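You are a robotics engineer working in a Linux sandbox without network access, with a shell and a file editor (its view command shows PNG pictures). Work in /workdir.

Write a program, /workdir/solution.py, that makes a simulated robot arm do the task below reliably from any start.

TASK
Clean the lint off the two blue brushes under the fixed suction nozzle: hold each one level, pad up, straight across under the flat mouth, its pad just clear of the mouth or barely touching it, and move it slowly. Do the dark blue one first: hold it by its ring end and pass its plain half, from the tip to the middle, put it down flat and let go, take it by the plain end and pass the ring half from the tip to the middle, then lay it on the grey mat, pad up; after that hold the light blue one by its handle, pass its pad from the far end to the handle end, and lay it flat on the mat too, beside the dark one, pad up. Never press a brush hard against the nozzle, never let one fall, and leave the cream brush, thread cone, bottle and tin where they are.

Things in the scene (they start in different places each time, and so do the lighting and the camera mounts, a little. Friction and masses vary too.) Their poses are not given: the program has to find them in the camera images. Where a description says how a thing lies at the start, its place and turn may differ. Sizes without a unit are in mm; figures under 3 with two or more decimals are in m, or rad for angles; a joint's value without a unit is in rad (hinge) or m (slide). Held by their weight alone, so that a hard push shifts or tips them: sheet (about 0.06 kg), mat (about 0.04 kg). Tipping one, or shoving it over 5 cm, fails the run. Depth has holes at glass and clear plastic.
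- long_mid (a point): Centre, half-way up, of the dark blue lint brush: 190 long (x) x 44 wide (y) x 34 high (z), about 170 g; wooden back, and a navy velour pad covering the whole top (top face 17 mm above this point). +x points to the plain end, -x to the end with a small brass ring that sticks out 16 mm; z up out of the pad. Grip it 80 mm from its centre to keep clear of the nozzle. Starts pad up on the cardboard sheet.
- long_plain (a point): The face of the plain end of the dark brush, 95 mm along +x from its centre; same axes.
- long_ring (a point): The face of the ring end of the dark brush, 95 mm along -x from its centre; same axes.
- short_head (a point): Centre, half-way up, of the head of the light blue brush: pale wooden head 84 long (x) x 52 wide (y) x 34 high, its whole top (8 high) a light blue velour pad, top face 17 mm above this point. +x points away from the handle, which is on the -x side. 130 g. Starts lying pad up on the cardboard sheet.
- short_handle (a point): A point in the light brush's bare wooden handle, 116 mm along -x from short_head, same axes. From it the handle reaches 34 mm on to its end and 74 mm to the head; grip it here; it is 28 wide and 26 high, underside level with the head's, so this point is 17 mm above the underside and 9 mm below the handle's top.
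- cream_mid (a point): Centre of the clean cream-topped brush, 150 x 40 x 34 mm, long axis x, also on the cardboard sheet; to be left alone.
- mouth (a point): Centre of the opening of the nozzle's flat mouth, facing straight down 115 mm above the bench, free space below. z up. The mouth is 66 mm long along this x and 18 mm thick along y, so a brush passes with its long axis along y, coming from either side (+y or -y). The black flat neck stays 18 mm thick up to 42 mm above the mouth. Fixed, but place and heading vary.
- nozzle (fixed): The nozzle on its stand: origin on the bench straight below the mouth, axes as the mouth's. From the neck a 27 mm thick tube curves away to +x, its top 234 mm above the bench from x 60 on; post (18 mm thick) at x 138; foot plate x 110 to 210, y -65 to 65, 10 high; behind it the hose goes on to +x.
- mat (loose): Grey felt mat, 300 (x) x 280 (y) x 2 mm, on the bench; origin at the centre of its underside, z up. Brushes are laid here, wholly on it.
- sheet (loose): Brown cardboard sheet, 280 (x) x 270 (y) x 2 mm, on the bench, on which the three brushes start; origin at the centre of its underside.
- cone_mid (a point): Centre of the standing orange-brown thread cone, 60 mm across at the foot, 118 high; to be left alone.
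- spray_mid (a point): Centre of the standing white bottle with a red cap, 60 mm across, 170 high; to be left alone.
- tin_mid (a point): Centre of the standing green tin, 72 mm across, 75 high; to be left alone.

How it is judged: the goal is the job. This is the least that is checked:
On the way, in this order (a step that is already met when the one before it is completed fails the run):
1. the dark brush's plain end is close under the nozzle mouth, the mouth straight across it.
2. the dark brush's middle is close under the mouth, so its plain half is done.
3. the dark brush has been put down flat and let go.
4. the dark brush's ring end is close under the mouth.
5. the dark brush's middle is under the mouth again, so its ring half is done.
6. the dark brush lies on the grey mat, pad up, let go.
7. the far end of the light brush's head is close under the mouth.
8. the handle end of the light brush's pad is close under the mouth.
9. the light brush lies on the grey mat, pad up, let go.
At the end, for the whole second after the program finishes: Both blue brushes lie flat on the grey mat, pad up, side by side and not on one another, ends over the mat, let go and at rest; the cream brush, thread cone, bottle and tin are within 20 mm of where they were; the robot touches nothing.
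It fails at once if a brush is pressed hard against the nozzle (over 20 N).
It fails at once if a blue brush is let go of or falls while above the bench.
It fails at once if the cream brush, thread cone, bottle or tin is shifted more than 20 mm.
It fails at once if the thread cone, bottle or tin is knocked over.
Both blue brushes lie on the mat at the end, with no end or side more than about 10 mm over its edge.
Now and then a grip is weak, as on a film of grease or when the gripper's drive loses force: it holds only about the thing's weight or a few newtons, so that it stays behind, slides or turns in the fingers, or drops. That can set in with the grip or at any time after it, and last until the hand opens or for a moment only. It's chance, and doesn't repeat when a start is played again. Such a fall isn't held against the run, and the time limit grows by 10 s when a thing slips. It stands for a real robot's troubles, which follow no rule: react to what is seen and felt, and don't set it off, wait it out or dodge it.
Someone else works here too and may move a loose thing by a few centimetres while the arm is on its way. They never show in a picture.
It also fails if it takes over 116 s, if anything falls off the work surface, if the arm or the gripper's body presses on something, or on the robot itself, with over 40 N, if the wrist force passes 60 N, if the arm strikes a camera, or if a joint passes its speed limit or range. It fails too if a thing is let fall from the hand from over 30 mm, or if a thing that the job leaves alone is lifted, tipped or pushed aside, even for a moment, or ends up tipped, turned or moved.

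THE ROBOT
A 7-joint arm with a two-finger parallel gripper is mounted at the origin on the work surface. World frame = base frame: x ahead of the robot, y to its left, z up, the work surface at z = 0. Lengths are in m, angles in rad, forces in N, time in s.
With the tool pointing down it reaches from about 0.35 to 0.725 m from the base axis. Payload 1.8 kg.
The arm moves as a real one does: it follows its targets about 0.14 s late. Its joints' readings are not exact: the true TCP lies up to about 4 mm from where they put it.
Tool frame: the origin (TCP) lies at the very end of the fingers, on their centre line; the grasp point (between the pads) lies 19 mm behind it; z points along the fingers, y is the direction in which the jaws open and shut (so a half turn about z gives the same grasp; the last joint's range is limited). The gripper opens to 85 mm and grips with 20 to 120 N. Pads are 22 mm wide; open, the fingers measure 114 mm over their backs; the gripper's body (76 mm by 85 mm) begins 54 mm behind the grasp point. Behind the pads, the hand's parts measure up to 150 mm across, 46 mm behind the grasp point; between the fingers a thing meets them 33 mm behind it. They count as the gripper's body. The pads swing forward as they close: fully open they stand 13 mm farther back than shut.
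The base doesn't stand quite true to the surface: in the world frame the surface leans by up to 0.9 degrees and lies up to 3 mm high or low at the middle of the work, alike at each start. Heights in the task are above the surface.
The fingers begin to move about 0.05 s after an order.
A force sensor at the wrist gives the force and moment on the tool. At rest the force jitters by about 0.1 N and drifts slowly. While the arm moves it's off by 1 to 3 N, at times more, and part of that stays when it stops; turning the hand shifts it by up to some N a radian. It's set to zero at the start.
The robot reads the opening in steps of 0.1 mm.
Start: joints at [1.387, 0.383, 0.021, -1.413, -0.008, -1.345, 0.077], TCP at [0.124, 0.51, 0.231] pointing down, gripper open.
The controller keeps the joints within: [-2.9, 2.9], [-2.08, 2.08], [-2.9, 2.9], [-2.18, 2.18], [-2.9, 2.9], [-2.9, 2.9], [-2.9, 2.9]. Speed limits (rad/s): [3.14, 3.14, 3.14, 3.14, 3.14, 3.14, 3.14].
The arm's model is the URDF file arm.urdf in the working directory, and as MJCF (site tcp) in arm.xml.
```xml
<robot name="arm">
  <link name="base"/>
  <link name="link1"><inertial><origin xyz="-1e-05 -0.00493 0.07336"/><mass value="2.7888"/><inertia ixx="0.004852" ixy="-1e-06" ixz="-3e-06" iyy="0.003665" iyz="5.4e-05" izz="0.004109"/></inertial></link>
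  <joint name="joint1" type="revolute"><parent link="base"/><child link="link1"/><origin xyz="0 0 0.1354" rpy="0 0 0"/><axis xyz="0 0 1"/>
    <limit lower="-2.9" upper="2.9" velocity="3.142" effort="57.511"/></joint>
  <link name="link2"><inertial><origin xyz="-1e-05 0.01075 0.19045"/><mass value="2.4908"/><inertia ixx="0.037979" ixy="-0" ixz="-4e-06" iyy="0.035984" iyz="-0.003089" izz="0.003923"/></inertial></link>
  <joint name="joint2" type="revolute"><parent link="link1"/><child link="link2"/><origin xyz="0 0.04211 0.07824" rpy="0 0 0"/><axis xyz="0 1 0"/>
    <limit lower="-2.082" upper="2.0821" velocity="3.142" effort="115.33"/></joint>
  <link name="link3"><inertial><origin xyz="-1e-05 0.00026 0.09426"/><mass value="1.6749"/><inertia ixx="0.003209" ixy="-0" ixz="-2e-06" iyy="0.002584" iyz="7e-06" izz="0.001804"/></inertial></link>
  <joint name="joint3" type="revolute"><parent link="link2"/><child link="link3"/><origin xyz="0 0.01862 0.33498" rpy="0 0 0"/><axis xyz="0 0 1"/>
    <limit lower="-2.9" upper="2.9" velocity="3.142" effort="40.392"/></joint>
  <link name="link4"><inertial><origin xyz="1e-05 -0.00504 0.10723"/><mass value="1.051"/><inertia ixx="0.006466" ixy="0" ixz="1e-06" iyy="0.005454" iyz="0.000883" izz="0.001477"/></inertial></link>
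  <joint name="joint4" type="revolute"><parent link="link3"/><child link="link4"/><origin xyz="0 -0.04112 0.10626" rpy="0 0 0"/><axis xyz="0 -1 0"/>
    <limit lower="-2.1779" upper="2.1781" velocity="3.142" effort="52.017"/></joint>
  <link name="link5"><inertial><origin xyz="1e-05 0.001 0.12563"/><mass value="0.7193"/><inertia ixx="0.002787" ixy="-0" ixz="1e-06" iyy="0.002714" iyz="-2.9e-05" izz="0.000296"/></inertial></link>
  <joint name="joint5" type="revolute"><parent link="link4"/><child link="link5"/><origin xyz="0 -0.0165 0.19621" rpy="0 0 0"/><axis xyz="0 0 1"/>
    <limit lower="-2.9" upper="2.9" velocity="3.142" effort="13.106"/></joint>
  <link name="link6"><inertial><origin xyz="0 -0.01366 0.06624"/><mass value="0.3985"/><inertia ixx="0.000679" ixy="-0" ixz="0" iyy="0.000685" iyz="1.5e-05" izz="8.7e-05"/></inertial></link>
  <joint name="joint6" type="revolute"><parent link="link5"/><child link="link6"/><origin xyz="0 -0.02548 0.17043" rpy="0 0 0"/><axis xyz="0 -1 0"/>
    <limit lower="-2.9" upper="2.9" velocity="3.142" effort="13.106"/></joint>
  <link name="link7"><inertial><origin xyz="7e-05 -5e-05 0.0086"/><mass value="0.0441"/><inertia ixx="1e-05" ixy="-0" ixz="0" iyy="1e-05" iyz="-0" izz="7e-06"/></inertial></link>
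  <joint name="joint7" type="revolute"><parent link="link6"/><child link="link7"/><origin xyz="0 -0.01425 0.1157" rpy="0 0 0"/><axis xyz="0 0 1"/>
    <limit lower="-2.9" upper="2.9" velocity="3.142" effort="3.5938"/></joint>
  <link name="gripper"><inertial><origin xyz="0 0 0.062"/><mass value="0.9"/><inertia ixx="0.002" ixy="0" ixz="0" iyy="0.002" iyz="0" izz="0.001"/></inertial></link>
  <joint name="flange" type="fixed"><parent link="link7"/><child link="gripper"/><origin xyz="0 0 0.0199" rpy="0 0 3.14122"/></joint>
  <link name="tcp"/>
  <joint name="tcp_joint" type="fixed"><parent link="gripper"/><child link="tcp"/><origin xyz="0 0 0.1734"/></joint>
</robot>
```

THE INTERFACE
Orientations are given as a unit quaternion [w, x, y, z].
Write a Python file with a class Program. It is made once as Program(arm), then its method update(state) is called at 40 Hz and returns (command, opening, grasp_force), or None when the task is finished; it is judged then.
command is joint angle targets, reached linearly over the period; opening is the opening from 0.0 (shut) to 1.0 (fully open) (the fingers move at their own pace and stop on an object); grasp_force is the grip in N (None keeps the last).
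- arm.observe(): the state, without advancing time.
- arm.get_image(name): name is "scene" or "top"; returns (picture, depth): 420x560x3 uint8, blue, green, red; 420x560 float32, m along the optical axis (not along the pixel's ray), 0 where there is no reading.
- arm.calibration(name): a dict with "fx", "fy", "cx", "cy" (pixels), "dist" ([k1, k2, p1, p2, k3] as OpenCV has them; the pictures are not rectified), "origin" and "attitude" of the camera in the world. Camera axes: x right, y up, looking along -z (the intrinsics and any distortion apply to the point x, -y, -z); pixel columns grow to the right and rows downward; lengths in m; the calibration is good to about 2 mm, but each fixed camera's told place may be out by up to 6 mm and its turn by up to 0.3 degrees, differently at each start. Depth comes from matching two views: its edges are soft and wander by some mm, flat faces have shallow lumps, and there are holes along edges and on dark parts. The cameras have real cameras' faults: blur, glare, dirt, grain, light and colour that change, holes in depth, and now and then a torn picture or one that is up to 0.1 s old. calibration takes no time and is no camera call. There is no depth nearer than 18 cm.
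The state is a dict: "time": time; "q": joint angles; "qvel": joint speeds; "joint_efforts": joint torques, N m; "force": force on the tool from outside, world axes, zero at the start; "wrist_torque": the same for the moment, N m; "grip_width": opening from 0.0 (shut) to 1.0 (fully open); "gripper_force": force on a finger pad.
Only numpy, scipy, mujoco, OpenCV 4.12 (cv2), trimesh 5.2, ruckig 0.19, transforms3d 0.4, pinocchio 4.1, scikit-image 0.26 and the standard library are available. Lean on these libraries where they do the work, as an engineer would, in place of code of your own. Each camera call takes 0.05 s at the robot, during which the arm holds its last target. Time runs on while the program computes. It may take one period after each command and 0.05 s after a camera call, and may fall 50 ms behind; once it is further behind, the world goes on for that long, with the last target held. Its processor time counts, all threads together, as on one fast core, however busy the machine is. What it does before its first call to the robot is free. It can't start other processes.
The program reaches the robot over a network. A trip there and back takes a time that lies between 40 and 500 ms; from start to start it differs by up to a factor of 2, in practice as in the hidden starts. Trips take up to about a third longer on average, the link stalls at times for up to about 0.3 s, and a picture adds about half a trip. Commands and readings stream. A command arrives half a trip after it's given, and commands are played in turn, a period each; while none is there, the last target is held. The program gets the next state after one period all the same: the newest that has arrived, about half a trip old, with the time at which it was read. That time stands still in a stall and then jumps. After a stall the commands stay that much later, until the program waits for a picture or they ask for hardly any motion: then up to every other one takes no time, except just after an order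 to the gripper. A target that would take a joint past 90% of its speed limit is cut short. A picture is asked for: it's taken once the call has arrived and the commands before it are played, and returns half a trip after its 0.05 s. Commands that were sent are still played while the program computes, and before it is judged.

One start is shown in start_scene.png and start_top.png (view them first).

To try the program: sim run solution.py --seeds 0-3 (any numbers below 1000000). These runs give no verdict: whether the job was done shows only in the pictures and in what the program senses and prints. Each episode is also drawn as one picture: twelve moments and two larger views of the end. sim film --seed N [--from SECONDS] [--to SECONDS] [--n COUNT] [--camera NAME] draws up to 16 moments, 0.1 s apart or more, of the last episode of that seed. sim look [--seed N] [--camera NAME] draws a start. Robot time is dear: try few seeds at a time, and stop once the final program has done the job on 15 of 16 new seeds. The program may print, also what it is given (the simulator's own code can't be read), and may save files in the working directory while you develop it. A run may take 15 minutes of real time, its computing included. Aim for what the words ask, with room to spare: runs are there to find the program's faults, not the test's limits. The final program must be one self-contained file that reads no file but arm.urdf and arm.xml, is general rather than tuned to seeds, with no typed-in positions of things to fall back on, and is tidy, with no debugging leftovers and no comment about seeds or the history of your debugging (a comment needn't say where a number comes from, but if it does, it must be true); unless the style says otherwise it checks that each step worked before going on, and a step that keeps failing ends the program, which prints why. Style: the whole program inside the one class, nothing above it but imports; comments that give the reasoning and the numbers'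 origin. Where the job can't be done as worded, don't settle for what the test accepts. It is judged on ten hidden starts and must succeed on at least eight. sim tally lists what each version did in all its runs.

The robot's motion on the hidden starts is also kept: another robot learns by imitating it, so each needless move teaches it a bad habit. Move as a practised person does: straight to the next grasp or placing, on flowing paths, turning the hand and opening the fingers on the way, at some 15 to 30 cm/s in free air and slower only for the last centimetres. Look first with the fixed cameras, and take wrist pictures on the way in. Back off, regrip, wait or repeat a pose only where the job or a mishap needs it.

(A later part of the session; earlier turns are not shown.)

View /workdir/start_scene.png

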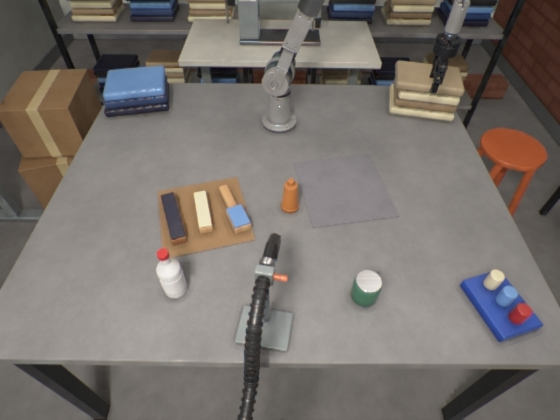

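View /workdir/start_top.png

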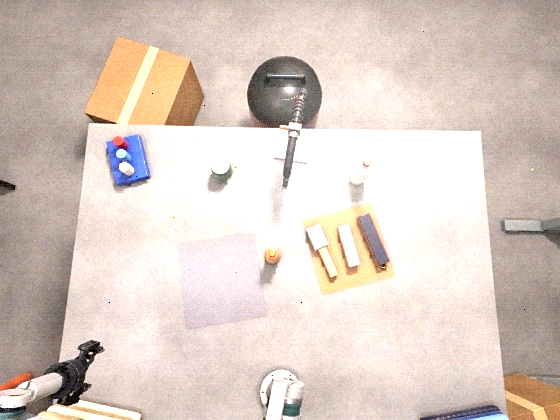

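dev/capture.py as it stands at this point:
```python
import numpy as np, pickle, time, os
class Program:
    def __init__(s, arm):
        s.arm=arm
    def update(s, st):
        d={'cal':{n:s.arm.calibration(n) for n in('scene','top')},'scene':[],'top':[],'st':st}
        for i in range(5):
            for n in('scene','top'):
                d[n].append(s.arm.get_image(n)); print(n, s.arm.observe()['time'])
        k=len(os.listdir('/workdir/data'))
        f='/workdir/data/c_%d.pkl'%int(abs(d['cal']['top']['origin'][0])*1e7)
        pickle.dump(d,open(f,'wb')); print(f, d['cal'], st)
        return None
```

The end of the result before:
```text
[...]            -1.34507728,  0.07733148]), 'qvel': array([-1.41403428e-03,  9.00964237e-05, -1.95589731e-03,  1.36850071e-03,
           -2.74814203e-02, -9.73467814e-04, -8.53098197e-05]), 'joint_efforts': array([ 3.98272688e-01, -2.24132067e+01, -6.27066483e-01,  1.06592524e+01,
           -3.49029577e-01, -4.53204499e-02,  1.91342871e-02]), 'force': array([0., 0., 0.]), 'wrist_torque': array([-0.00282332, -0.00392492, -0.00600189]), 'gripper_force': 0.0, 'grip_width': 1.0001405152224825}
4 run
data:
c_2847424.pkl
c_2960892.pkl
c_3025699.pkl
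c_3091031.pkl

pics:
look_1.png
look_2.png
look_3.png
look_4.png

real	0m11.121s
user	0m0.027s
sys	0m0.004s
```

```bash
cd /workdir; mv data/c_3025699.pkl data/s0.pkl; mv data/c_2847424.pkl data/s1.pkl; mv data/c_2960892.pkl data/s2.pkl; mv data/c_3091031.pkl data/s3.pkl
sed -i 's/; print(n, s.arm.observe()\[.time.\])//; s/print(f, d\[.cal.\], st)/print(f)/; s/range(5)/range(3)/' dev/capture.py
sim run dev/capture.py --seeds 4-15 > /tmp/o.txt; python - <<'E'
import re,os
t=open('/tmp/o.txt').read()
for s,f in re.findall(r'seed (\d+):.*?(/workdir/data/c_\d+.pkl)',t,re.S): os.rename(f,f'/workdir/data/s{s}.pkl')
E
ls data
cat > dev/v1.py <<'E'
import pickle,numpy as np,cv2,sys
from scipy.spatial.transform import Rotation as Ro
def load(s): return pickle.load(open(f'/workdir/data/s{s}.pkl','rb'))
def cam(c):
    q=c['attitude'];R=Ro.from_quat([*q[1:],q[0]]).as_matrix()@np.diag([1,-1,-1]);K=np.array([[c['fx'],0,c['cx']],[0,c['fy'],c['cy']],[0,0,1]])
    return R,K,c['origin'],c['dist']
def cloud(c,d):
    R,K,o,D=cam(c);u,v=np.meshgrid(np.arange(560.),np.arange(420.))
    n=cv2.undistortPoints(np.stack([u,v],-1).reshape(-1,1,2),K,D).reshape(420,560,2)
    r=np.dstack([n,np.ones((420,560))])@R.T
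    return o+r*d[...,None]
def proj(c,P):
    R,K,o,D=cam(c);p=(P.reshape(-1,3)-o)@R
    x,y=p[:,0]/p[:,2],p[:,1]/p[:,2];r=x*x+y*y;f=1+D[0]*r+D[1]*r*r+D[4]*r**3
    return np.stack([K[0,0]*(x*f+2*D[2]*x*y+D[3]*(r+2*x*x))+K[0,2],K[1,1]*(y*f+D[2]*(r+2*y*y)+2*D[3]*x*y)+K[1,2]],-1).reshape(*P.shape[:-1],2)
def ortho(c,img,z,x=(0.1,0.95),y=(-.6,.6),res=.0025):
    X,Y=np.meshgrid(np.arange(x[1],x[0],-res),np.arange(y[1],y[0],-res),indexing='ij')
    m=proj(c,np.dstack([X,Y,X*0+z])).astype('f4');return cv2.remap(img,m[...,0],m[...,1],cv2.INTER_LINEAR)
if __name__=='__main__':
  for n in('scene','top'):
    T=[]
    for s in range(16):
        d=load(s);T.append(ortho(d['cal'][n],d[n][0][0],0))
    cv2.imwrite(f'/tmp/o_{n}.png',np.vstack([np.hstack(T[i*4:i*4+4]) for i in range(4)]))
  T=[]
  for s in (0,1):
    d=load(s);r=[]
    for n in('scene','top'):
        z=cloud(d['cal'][n],d[n][0][1])[...,2];im=cv2.applyColorMap(np.clip((z+.02)/.08*255,0,255).astype('u1'),cv2.COLORMAP_TURBO);im[d[n][0][1]==0]=255;r.append(cv2.resize(im,None,fx=1.7,fy=1.7,interpolation=0))
    T.append(np.hstack(r))
  cv2.imwrite('/tmp/z.png',np.vstack(T))
E
python dev/v1.py
```

View /tmp/o_scene.png

View /tmp/o_top.png

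View /tmp/z.png

```text
s0.pkl
s1.pkl
s10.pkl
s11.pkl
s12.pkl
s13.pkl
s14.pkl
s15.pkl
s2.pkl
s3.pkl
s4.pkl
s5.pkl
s6.pkl
s7.pkl
s8.pkl
s9.pkl
```

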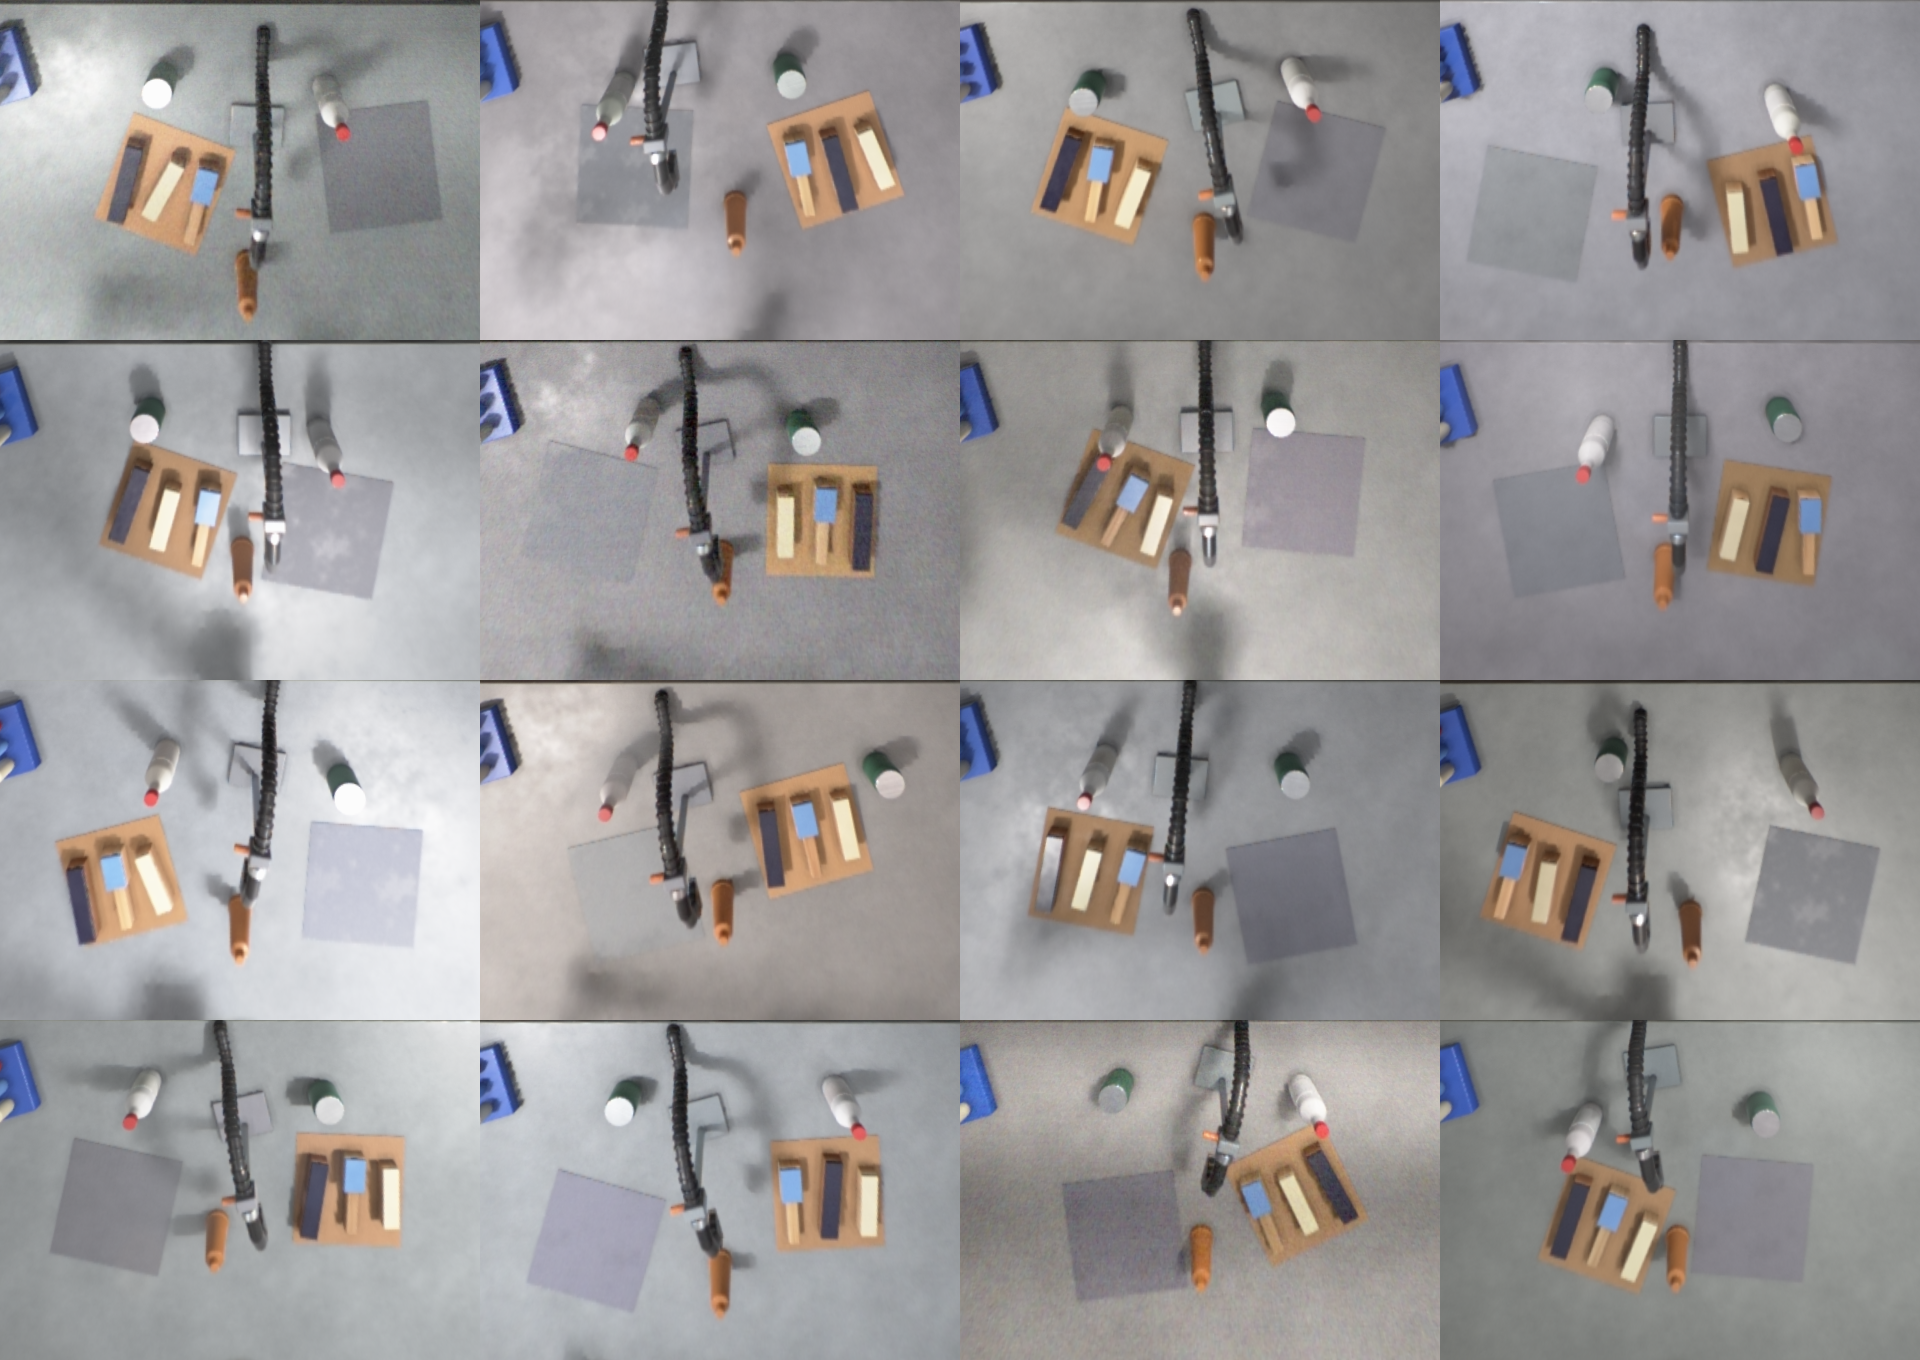

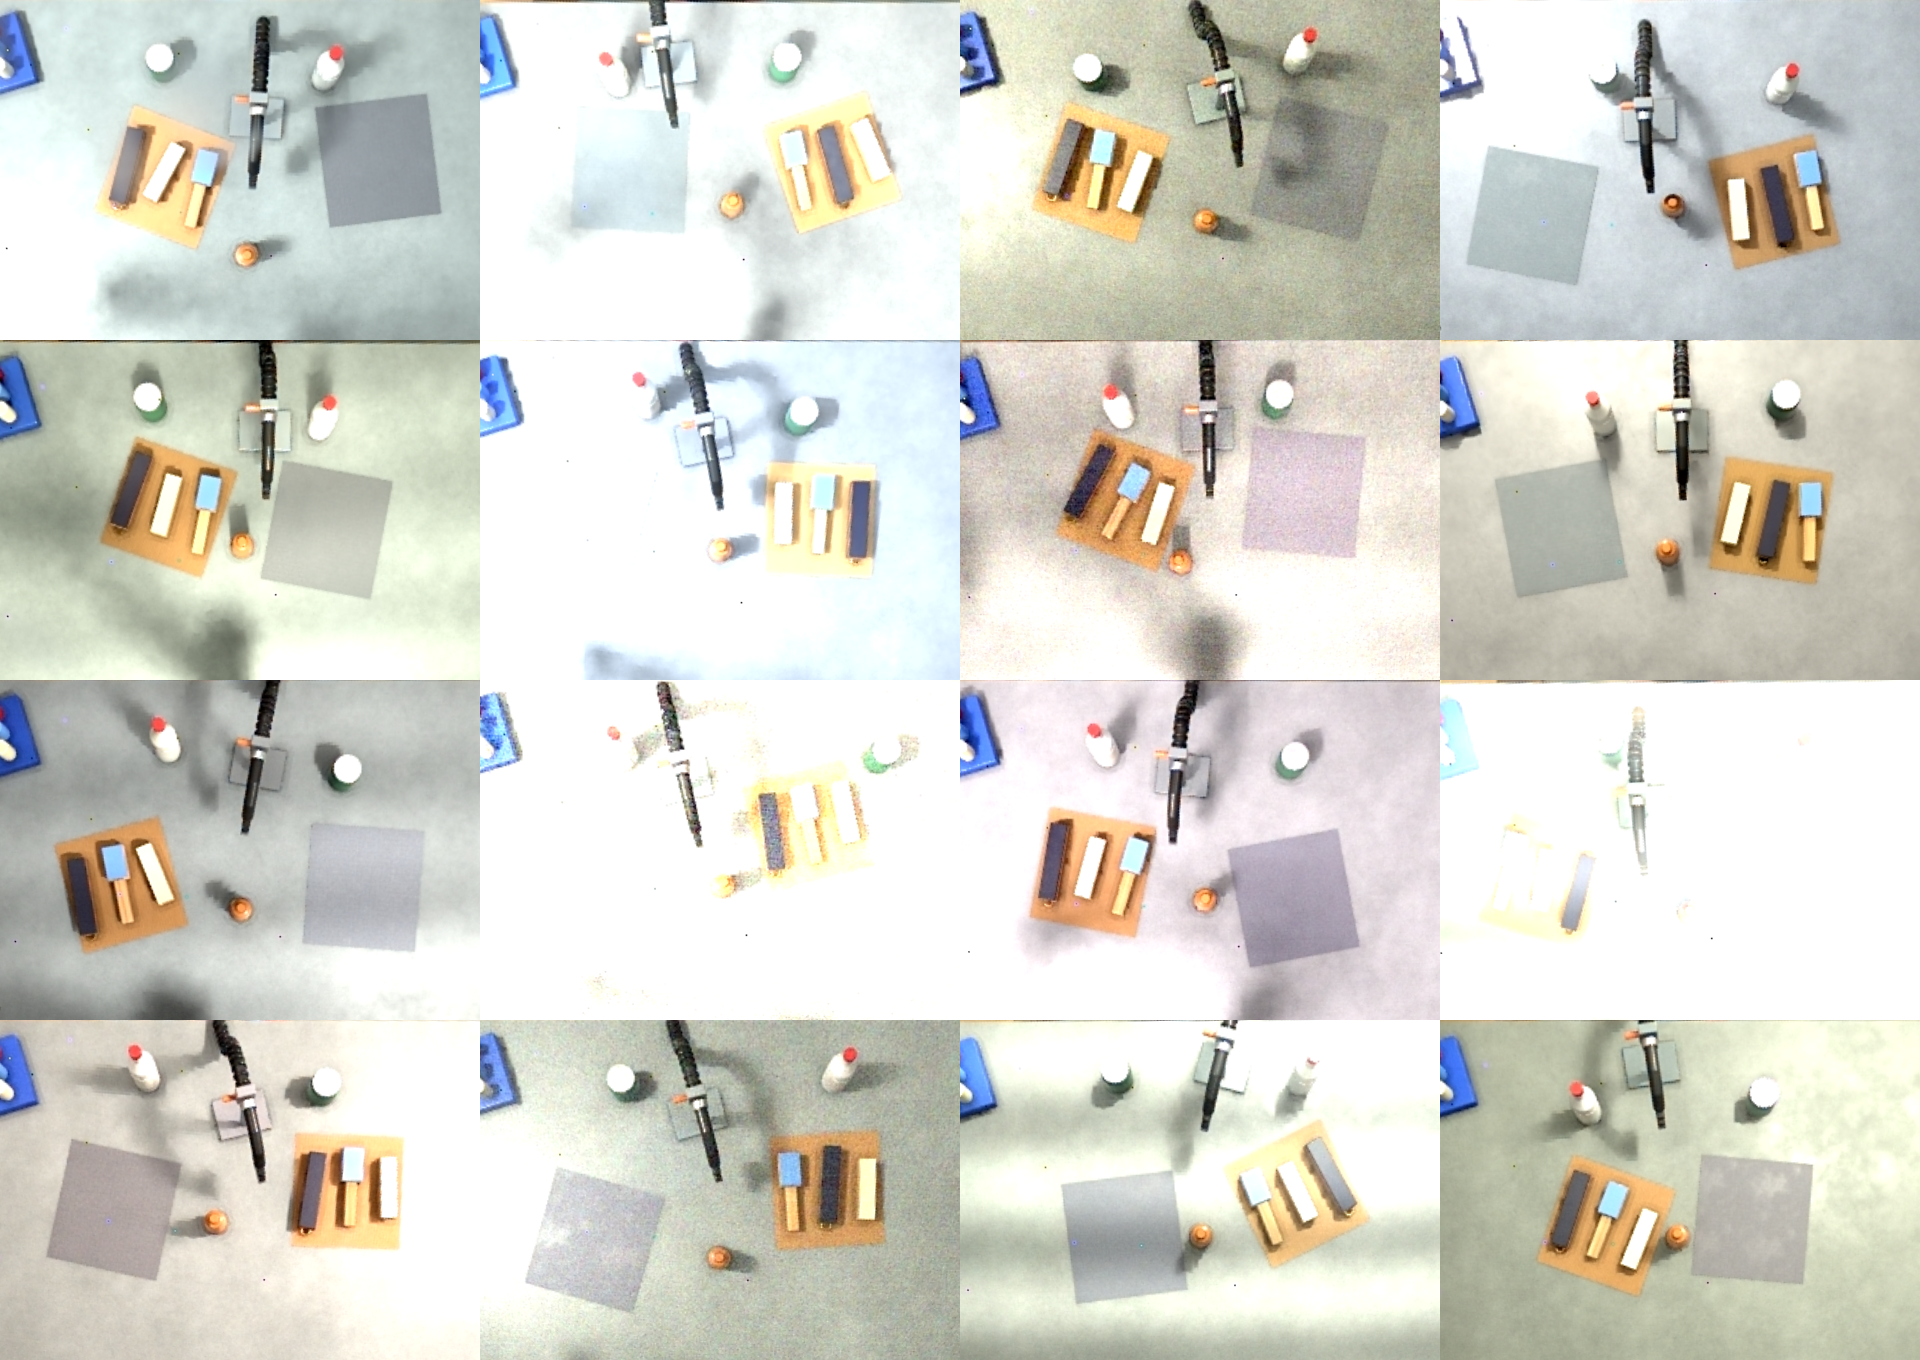

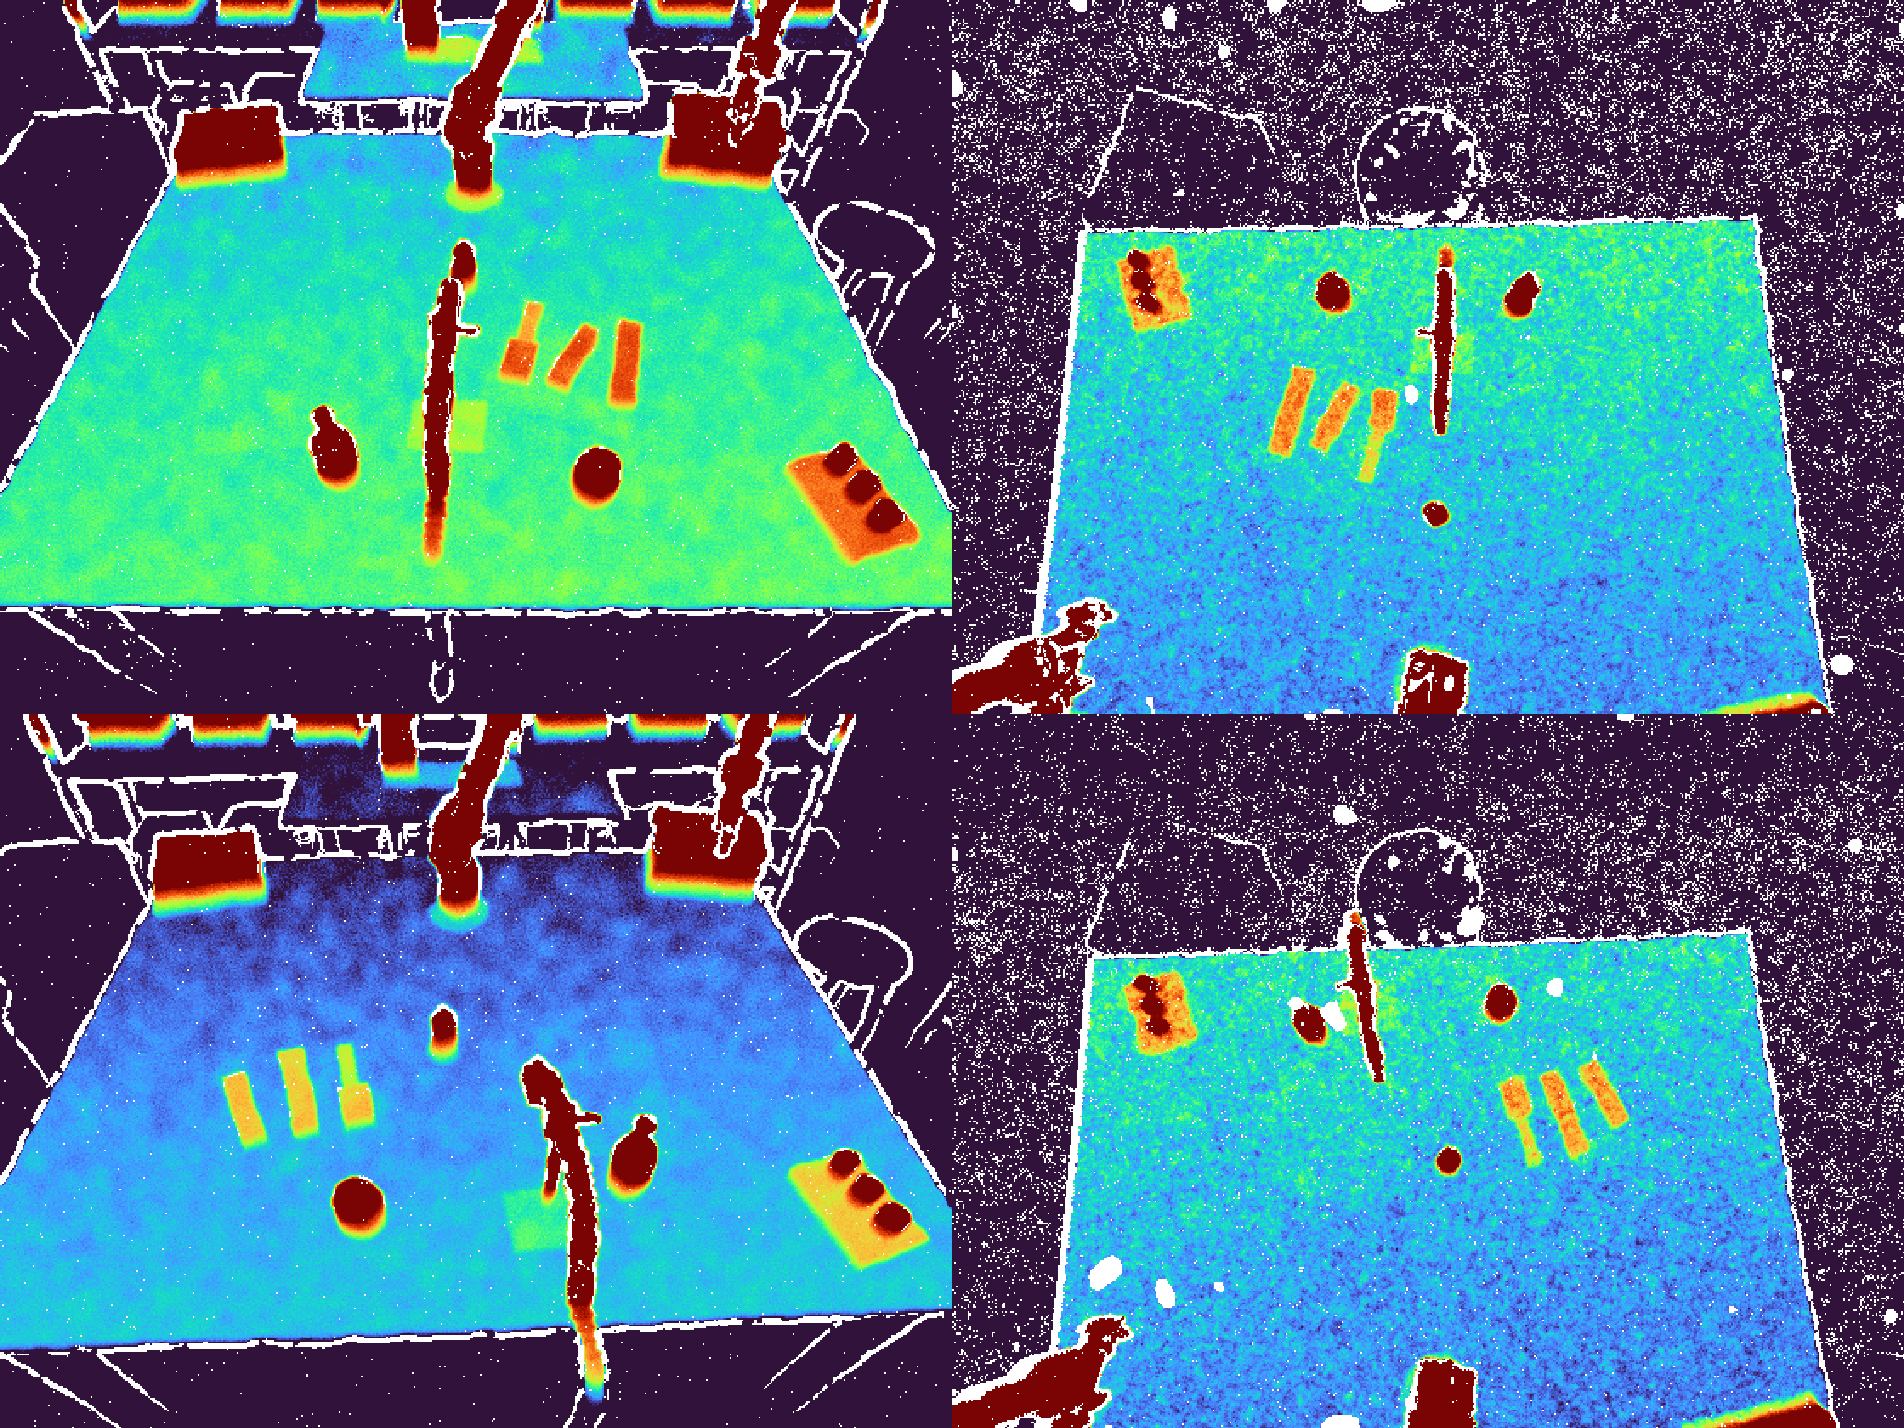

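```bash
cd /workdir/dev; cat > v2.py <<'E'
from v1 import *
np.set_printoptions(precision=2,suppress=True,linewidth=200)
def plane(P,quad=False):
    m=(P[...,0]>.15)&(P[...,0]<.85)&(abs(P[...,1])<.55)&(abs(P[...,2])<.03);p=P[m]
    x=p[:,0]-.5;y=p[:,1]
    A=np.c_[np.ones(len(p)),x,y]
    if quad:A=np.c_[A,x*x,x*y,y*y]
    k=np.ones(len(p),bool)
    for t in(.012,.008,.006,.005):
        c=np.linalg.lstsq(A[k],p[k,2],rcond=None)[0];k=abs(A@c-p[:,2])<t
    return c,np.std((A@c-p[:,2])[k])
if __name__=='__main__':
  M={'scene':[],'top':[]}
  for s in range(16):
    d=load(s);o=[]
    for n in M:
        cs=[plane(cloud(d['cal'][n],f[1]),True) for f in d[n][:3]];c=np.mean([x[0] for x in cs],0);M[n].append(c)
        o.append(f"{c*1e3} sd {cs[0][1]*1e3:.1f} var {np.std([x[0][0] for x in cs])*1e3:.2f}")
    print(s,*o)
  for n in M:print(n,np.mean(M[n],0)*1e3,np.std(M[n],0)*1e3)
  d=load(0)
  T=[]
  for n in M:
    Z=[cloud(d['cal'][n],f[1]) for f in d[n]];c=plane(Z[0])[0]
    Z=[z[...,2]-c[0]-c[1]*(z[...,0]-.5)-c[2]*z[...,1] for z in Z]
    T.append(np.hstack([cv2.applyColorMap(np.clip((z+.006)/.012*255,0,255).astype('u1'),cv2.COLORMAP_TURBO) for z in(Z[0],Z[1],np.mean(Z,0))]))
  cv2.imwrite('/tmp/z.png',np.vstack(T))
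  T=[]
  for s,(u,v) in((1,(325,240)),(14,(270,230)),(9,(300,240)),(3,(310,200))):
    d=load(s);im=np.mean([f[0] for f in d['scene']],0).astype('u1');T.append(cv2.resize(im[v-60:v+80,u-45:u+45],None,fx=5,fy=5,interpolation=cv2.INTER_CUBIC))
  cv2.imwrite('/tmp/n.png',np.hstack(T))
E
python v2.py
```

View /tmp/z.png

View /tmp/n.png

```text
0 [  9.97  11.28   1.08 -12.08   0.5   -1.76] sd 2.1 var 0.07 [ 3.92 15.83 -1.53 -7.01 -2.12 -2.4 ] sd 2.6 var 0.10
1 [-4.16 16.82  0.71 -6.49 -0.36 -1.72] sd 2.1 var 0.14 [ 1.71 14.68  2.81 -8.91  0.3  -1.63] sd 2.6 var 0.12
2 [ -2.94  16.38   2.82 -13.84   1.08  -0.86] sd 2.1 var 0.12 [ 3.16 19.58 -1.97 -8.6  -0.86 -0.83] sd 2.6 var 0.08
3 [-0.81 16.3  -3.58 -6.95 -3.16 -1.03] sd 2.1 var 0.04 [ 4.98 14.78 -4.79 -8.13  0.26 -0.13] sd 2.7 var 0.09
4 [  7.66  12.8   -1.38 -10.42  -1.2   -3.49] sd 2.1 var 0.09 [-2.39 14.32 -2.71 -9.69  0.64 -3.54] sd 2.6 var 0.16
5 [ 1.39 13.48 -3.44 -9.    0.01 -2.46] sd 2.1 var 0.10 [ 1.5  15.84 -1.87 -8.61  1.52 -0.74] sd 2.7 var 0.12
6 [  0.78  18.82  -2.31 -11.31  -1.03  -4.68] sd 2.1 var 0.13 [-1.03 17.7  -6.62 -8.13 -0.64 -4.01] sd 2.7 var 0.08
7 [ 6.51 11.69 -0.86 -6.89 -1.39 -1.9 ] sd 2.1 var 0.04 [ 2.76 19.12 -2.76 -9.03 -1.59 -3.08] sd 2.6 var 0.12
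8 [-4.2  18.11 -6.5  -7.15  1.61 -0.93] sd 2.1 var 0.07 [ 0.51 15.2  -2.25 -6.21  0.5  -1.83] sd 2.6 var 0.12
9 [ 0.88 17.25  2.05 -7.66 -2.2  -2.09] sd 2.1 var 0.02 [-2.91 17.08 -2.74 -7.4  -0.66 -2.51] sd 2.6 var 0.19
10 [ 0.9  17.72 -0.35 -6.38 -0.12 -1.39] sd 2.1 var 0.08 [-2.1  13.86  1.72 -5.53  1.48 -3.04] sd 2.7 var 0.09
11 [ 0.29 12.42 -3.64 -9.67  2.48  0.64] sd 2.1 var 0.14 [ 3.61 11.82 -3.2  -8.04  2.38 -1.17] sd 2.7 var 0.05
12 [-6.24 19.34 -4.53 -7.14 -1.22  0.19] sd 2.1 var 0.11 [  0.85  18.16   1.4  -10.14   0.33  -1.92] sd 2.6 var 0.16
13 [-1.66 17.9  -3.27 -4.96 -2.07 -1.37] sd 2.2 var 0.01 [ 6.8  19.09 -1.84 -8.   -2.51 -0.55] sd 2.7 var 0.01
14 [-2.42 16.44  2.25 -9.43 -2.06 -3.32] sd 2.2 var 0.09 [ 3.8  15.23 -3.48 -6.4  -1.33 -1.53] sd 2.6 var 0.01
15 [-1.6  15.89  1.56 -6.77  0.59 -3.24] sd 2.1 var 0.11 [-4.34 12.1   0.28 -6.45  1.54 -2.59] sd 2.7 var 0.10
scene [ 0.27 15.79 -1.21 -8.51 -0.53 -1.84] [4.31 2.53 2.71 2.36 1.49 1.34]
top [ 1.3  15.9  -1.85 -7.89 -0.05 -1.97] [3.05 2.31 2.35 1.26 1.37 1.09]
```

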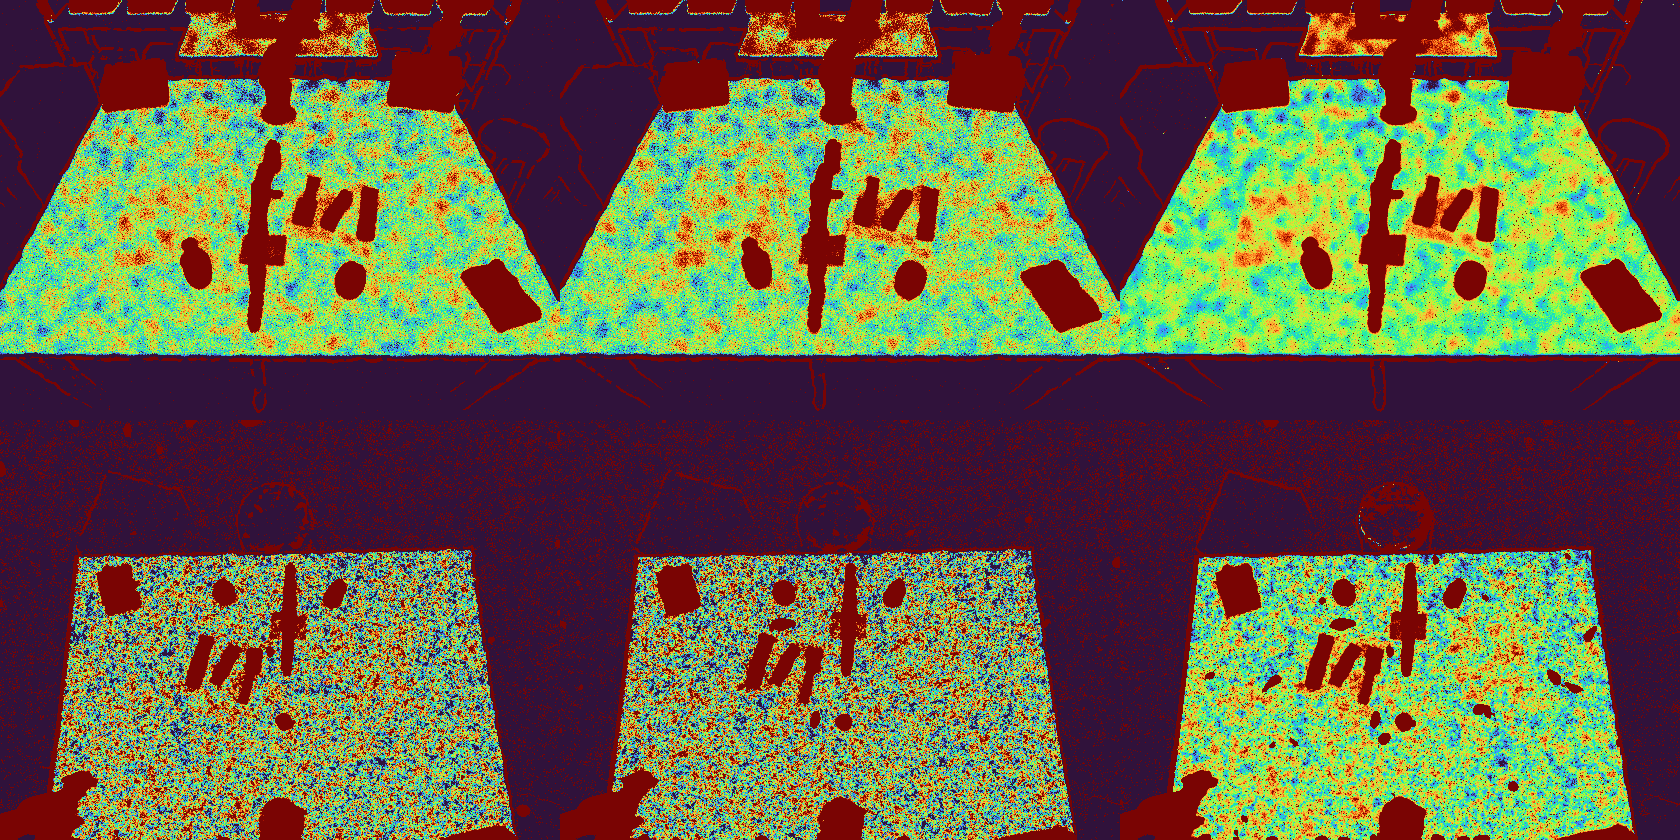

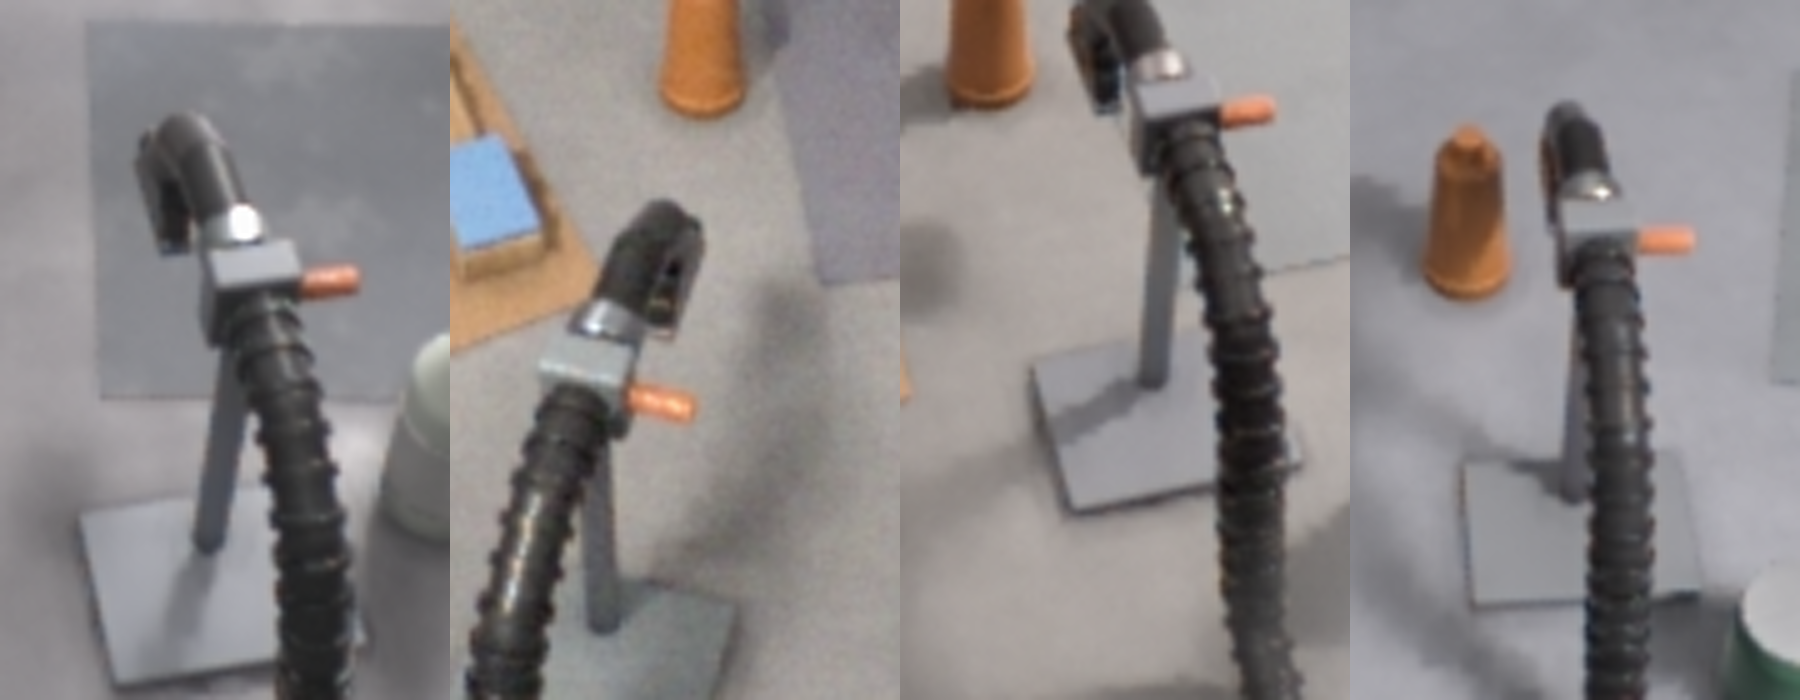

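```bash
cd /workdir/dev; cat > v3.py <<'E'
from v2 import *
import scipy.ndimage as nd
def lev(d,n):
    D=np.median([f[1] for f in d[n][:3]],0);P=cloud(d['cal'][n],D);c=plane(P)[0];o=d['cal'][n]['origin']
    nrm=np.array([-c[1],-c[2],1]);nrm/=np.linalg.norm(nrm);R=Ro.align_vectors([[0,0,1]],[nrm])[0].as_matrix()
    h=(o-[.5,0,c[0]])@nrm
    Q=(P-o)@R.T+[o[0]+.0158*o[2],o[1]-.0015*o[2],h];return Q[D>0]
rows=[]
for s in(1,3,9,14):
    d=load(s);Q={n:lev(d,n) for n in('scene','top')}
    p=Q['top'];p=p[(p[:,2]>.205)&(p[:,2]<.26)&(p[:,0]>.35)&(p[:,0]<.9)&(abs(p[:,1])<.3)];p=p[p[:,0]<np.percentile(p[:,0],1)+.11]
    m=p[:,:2].mean(0);u=np.linalg.svd(p[:,:2]-m)[2][0];u*=np.sign(u[0]);v=np.array([-u[1],u[0]])
    A=np.full((480,620,3),255,'u1');B=A.copy();C=A.copy()
    for n,col in(('scene',(0,0,255)),('top',(255,0,0))):
        q=Q[n];L=np.c_[(q[:,:2]-m)@u,(q[:,:2]-m)@v,q[:,2]];L=L[(L[:,0]>-.2)&(L[:,0]<.2)&(abs(L[:,1])<.1)&(L[:,2]>.006)]
        for x,y,z in L*1500:
            cv2.circle(A,(int(x+300),int(450-z)),1,col,-1)
            if z>170:cv2.circle(B if n=='top' else C,(int(x+300),int(240-y)),1,col,-1)
    rows.append(np.hstack([A[50:],B[25:455],C[25:455]]))
cv2.imwrite('/tmp/n.png',np.vstack(rows))
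E
python v3.py
```

View /tmp/n.png

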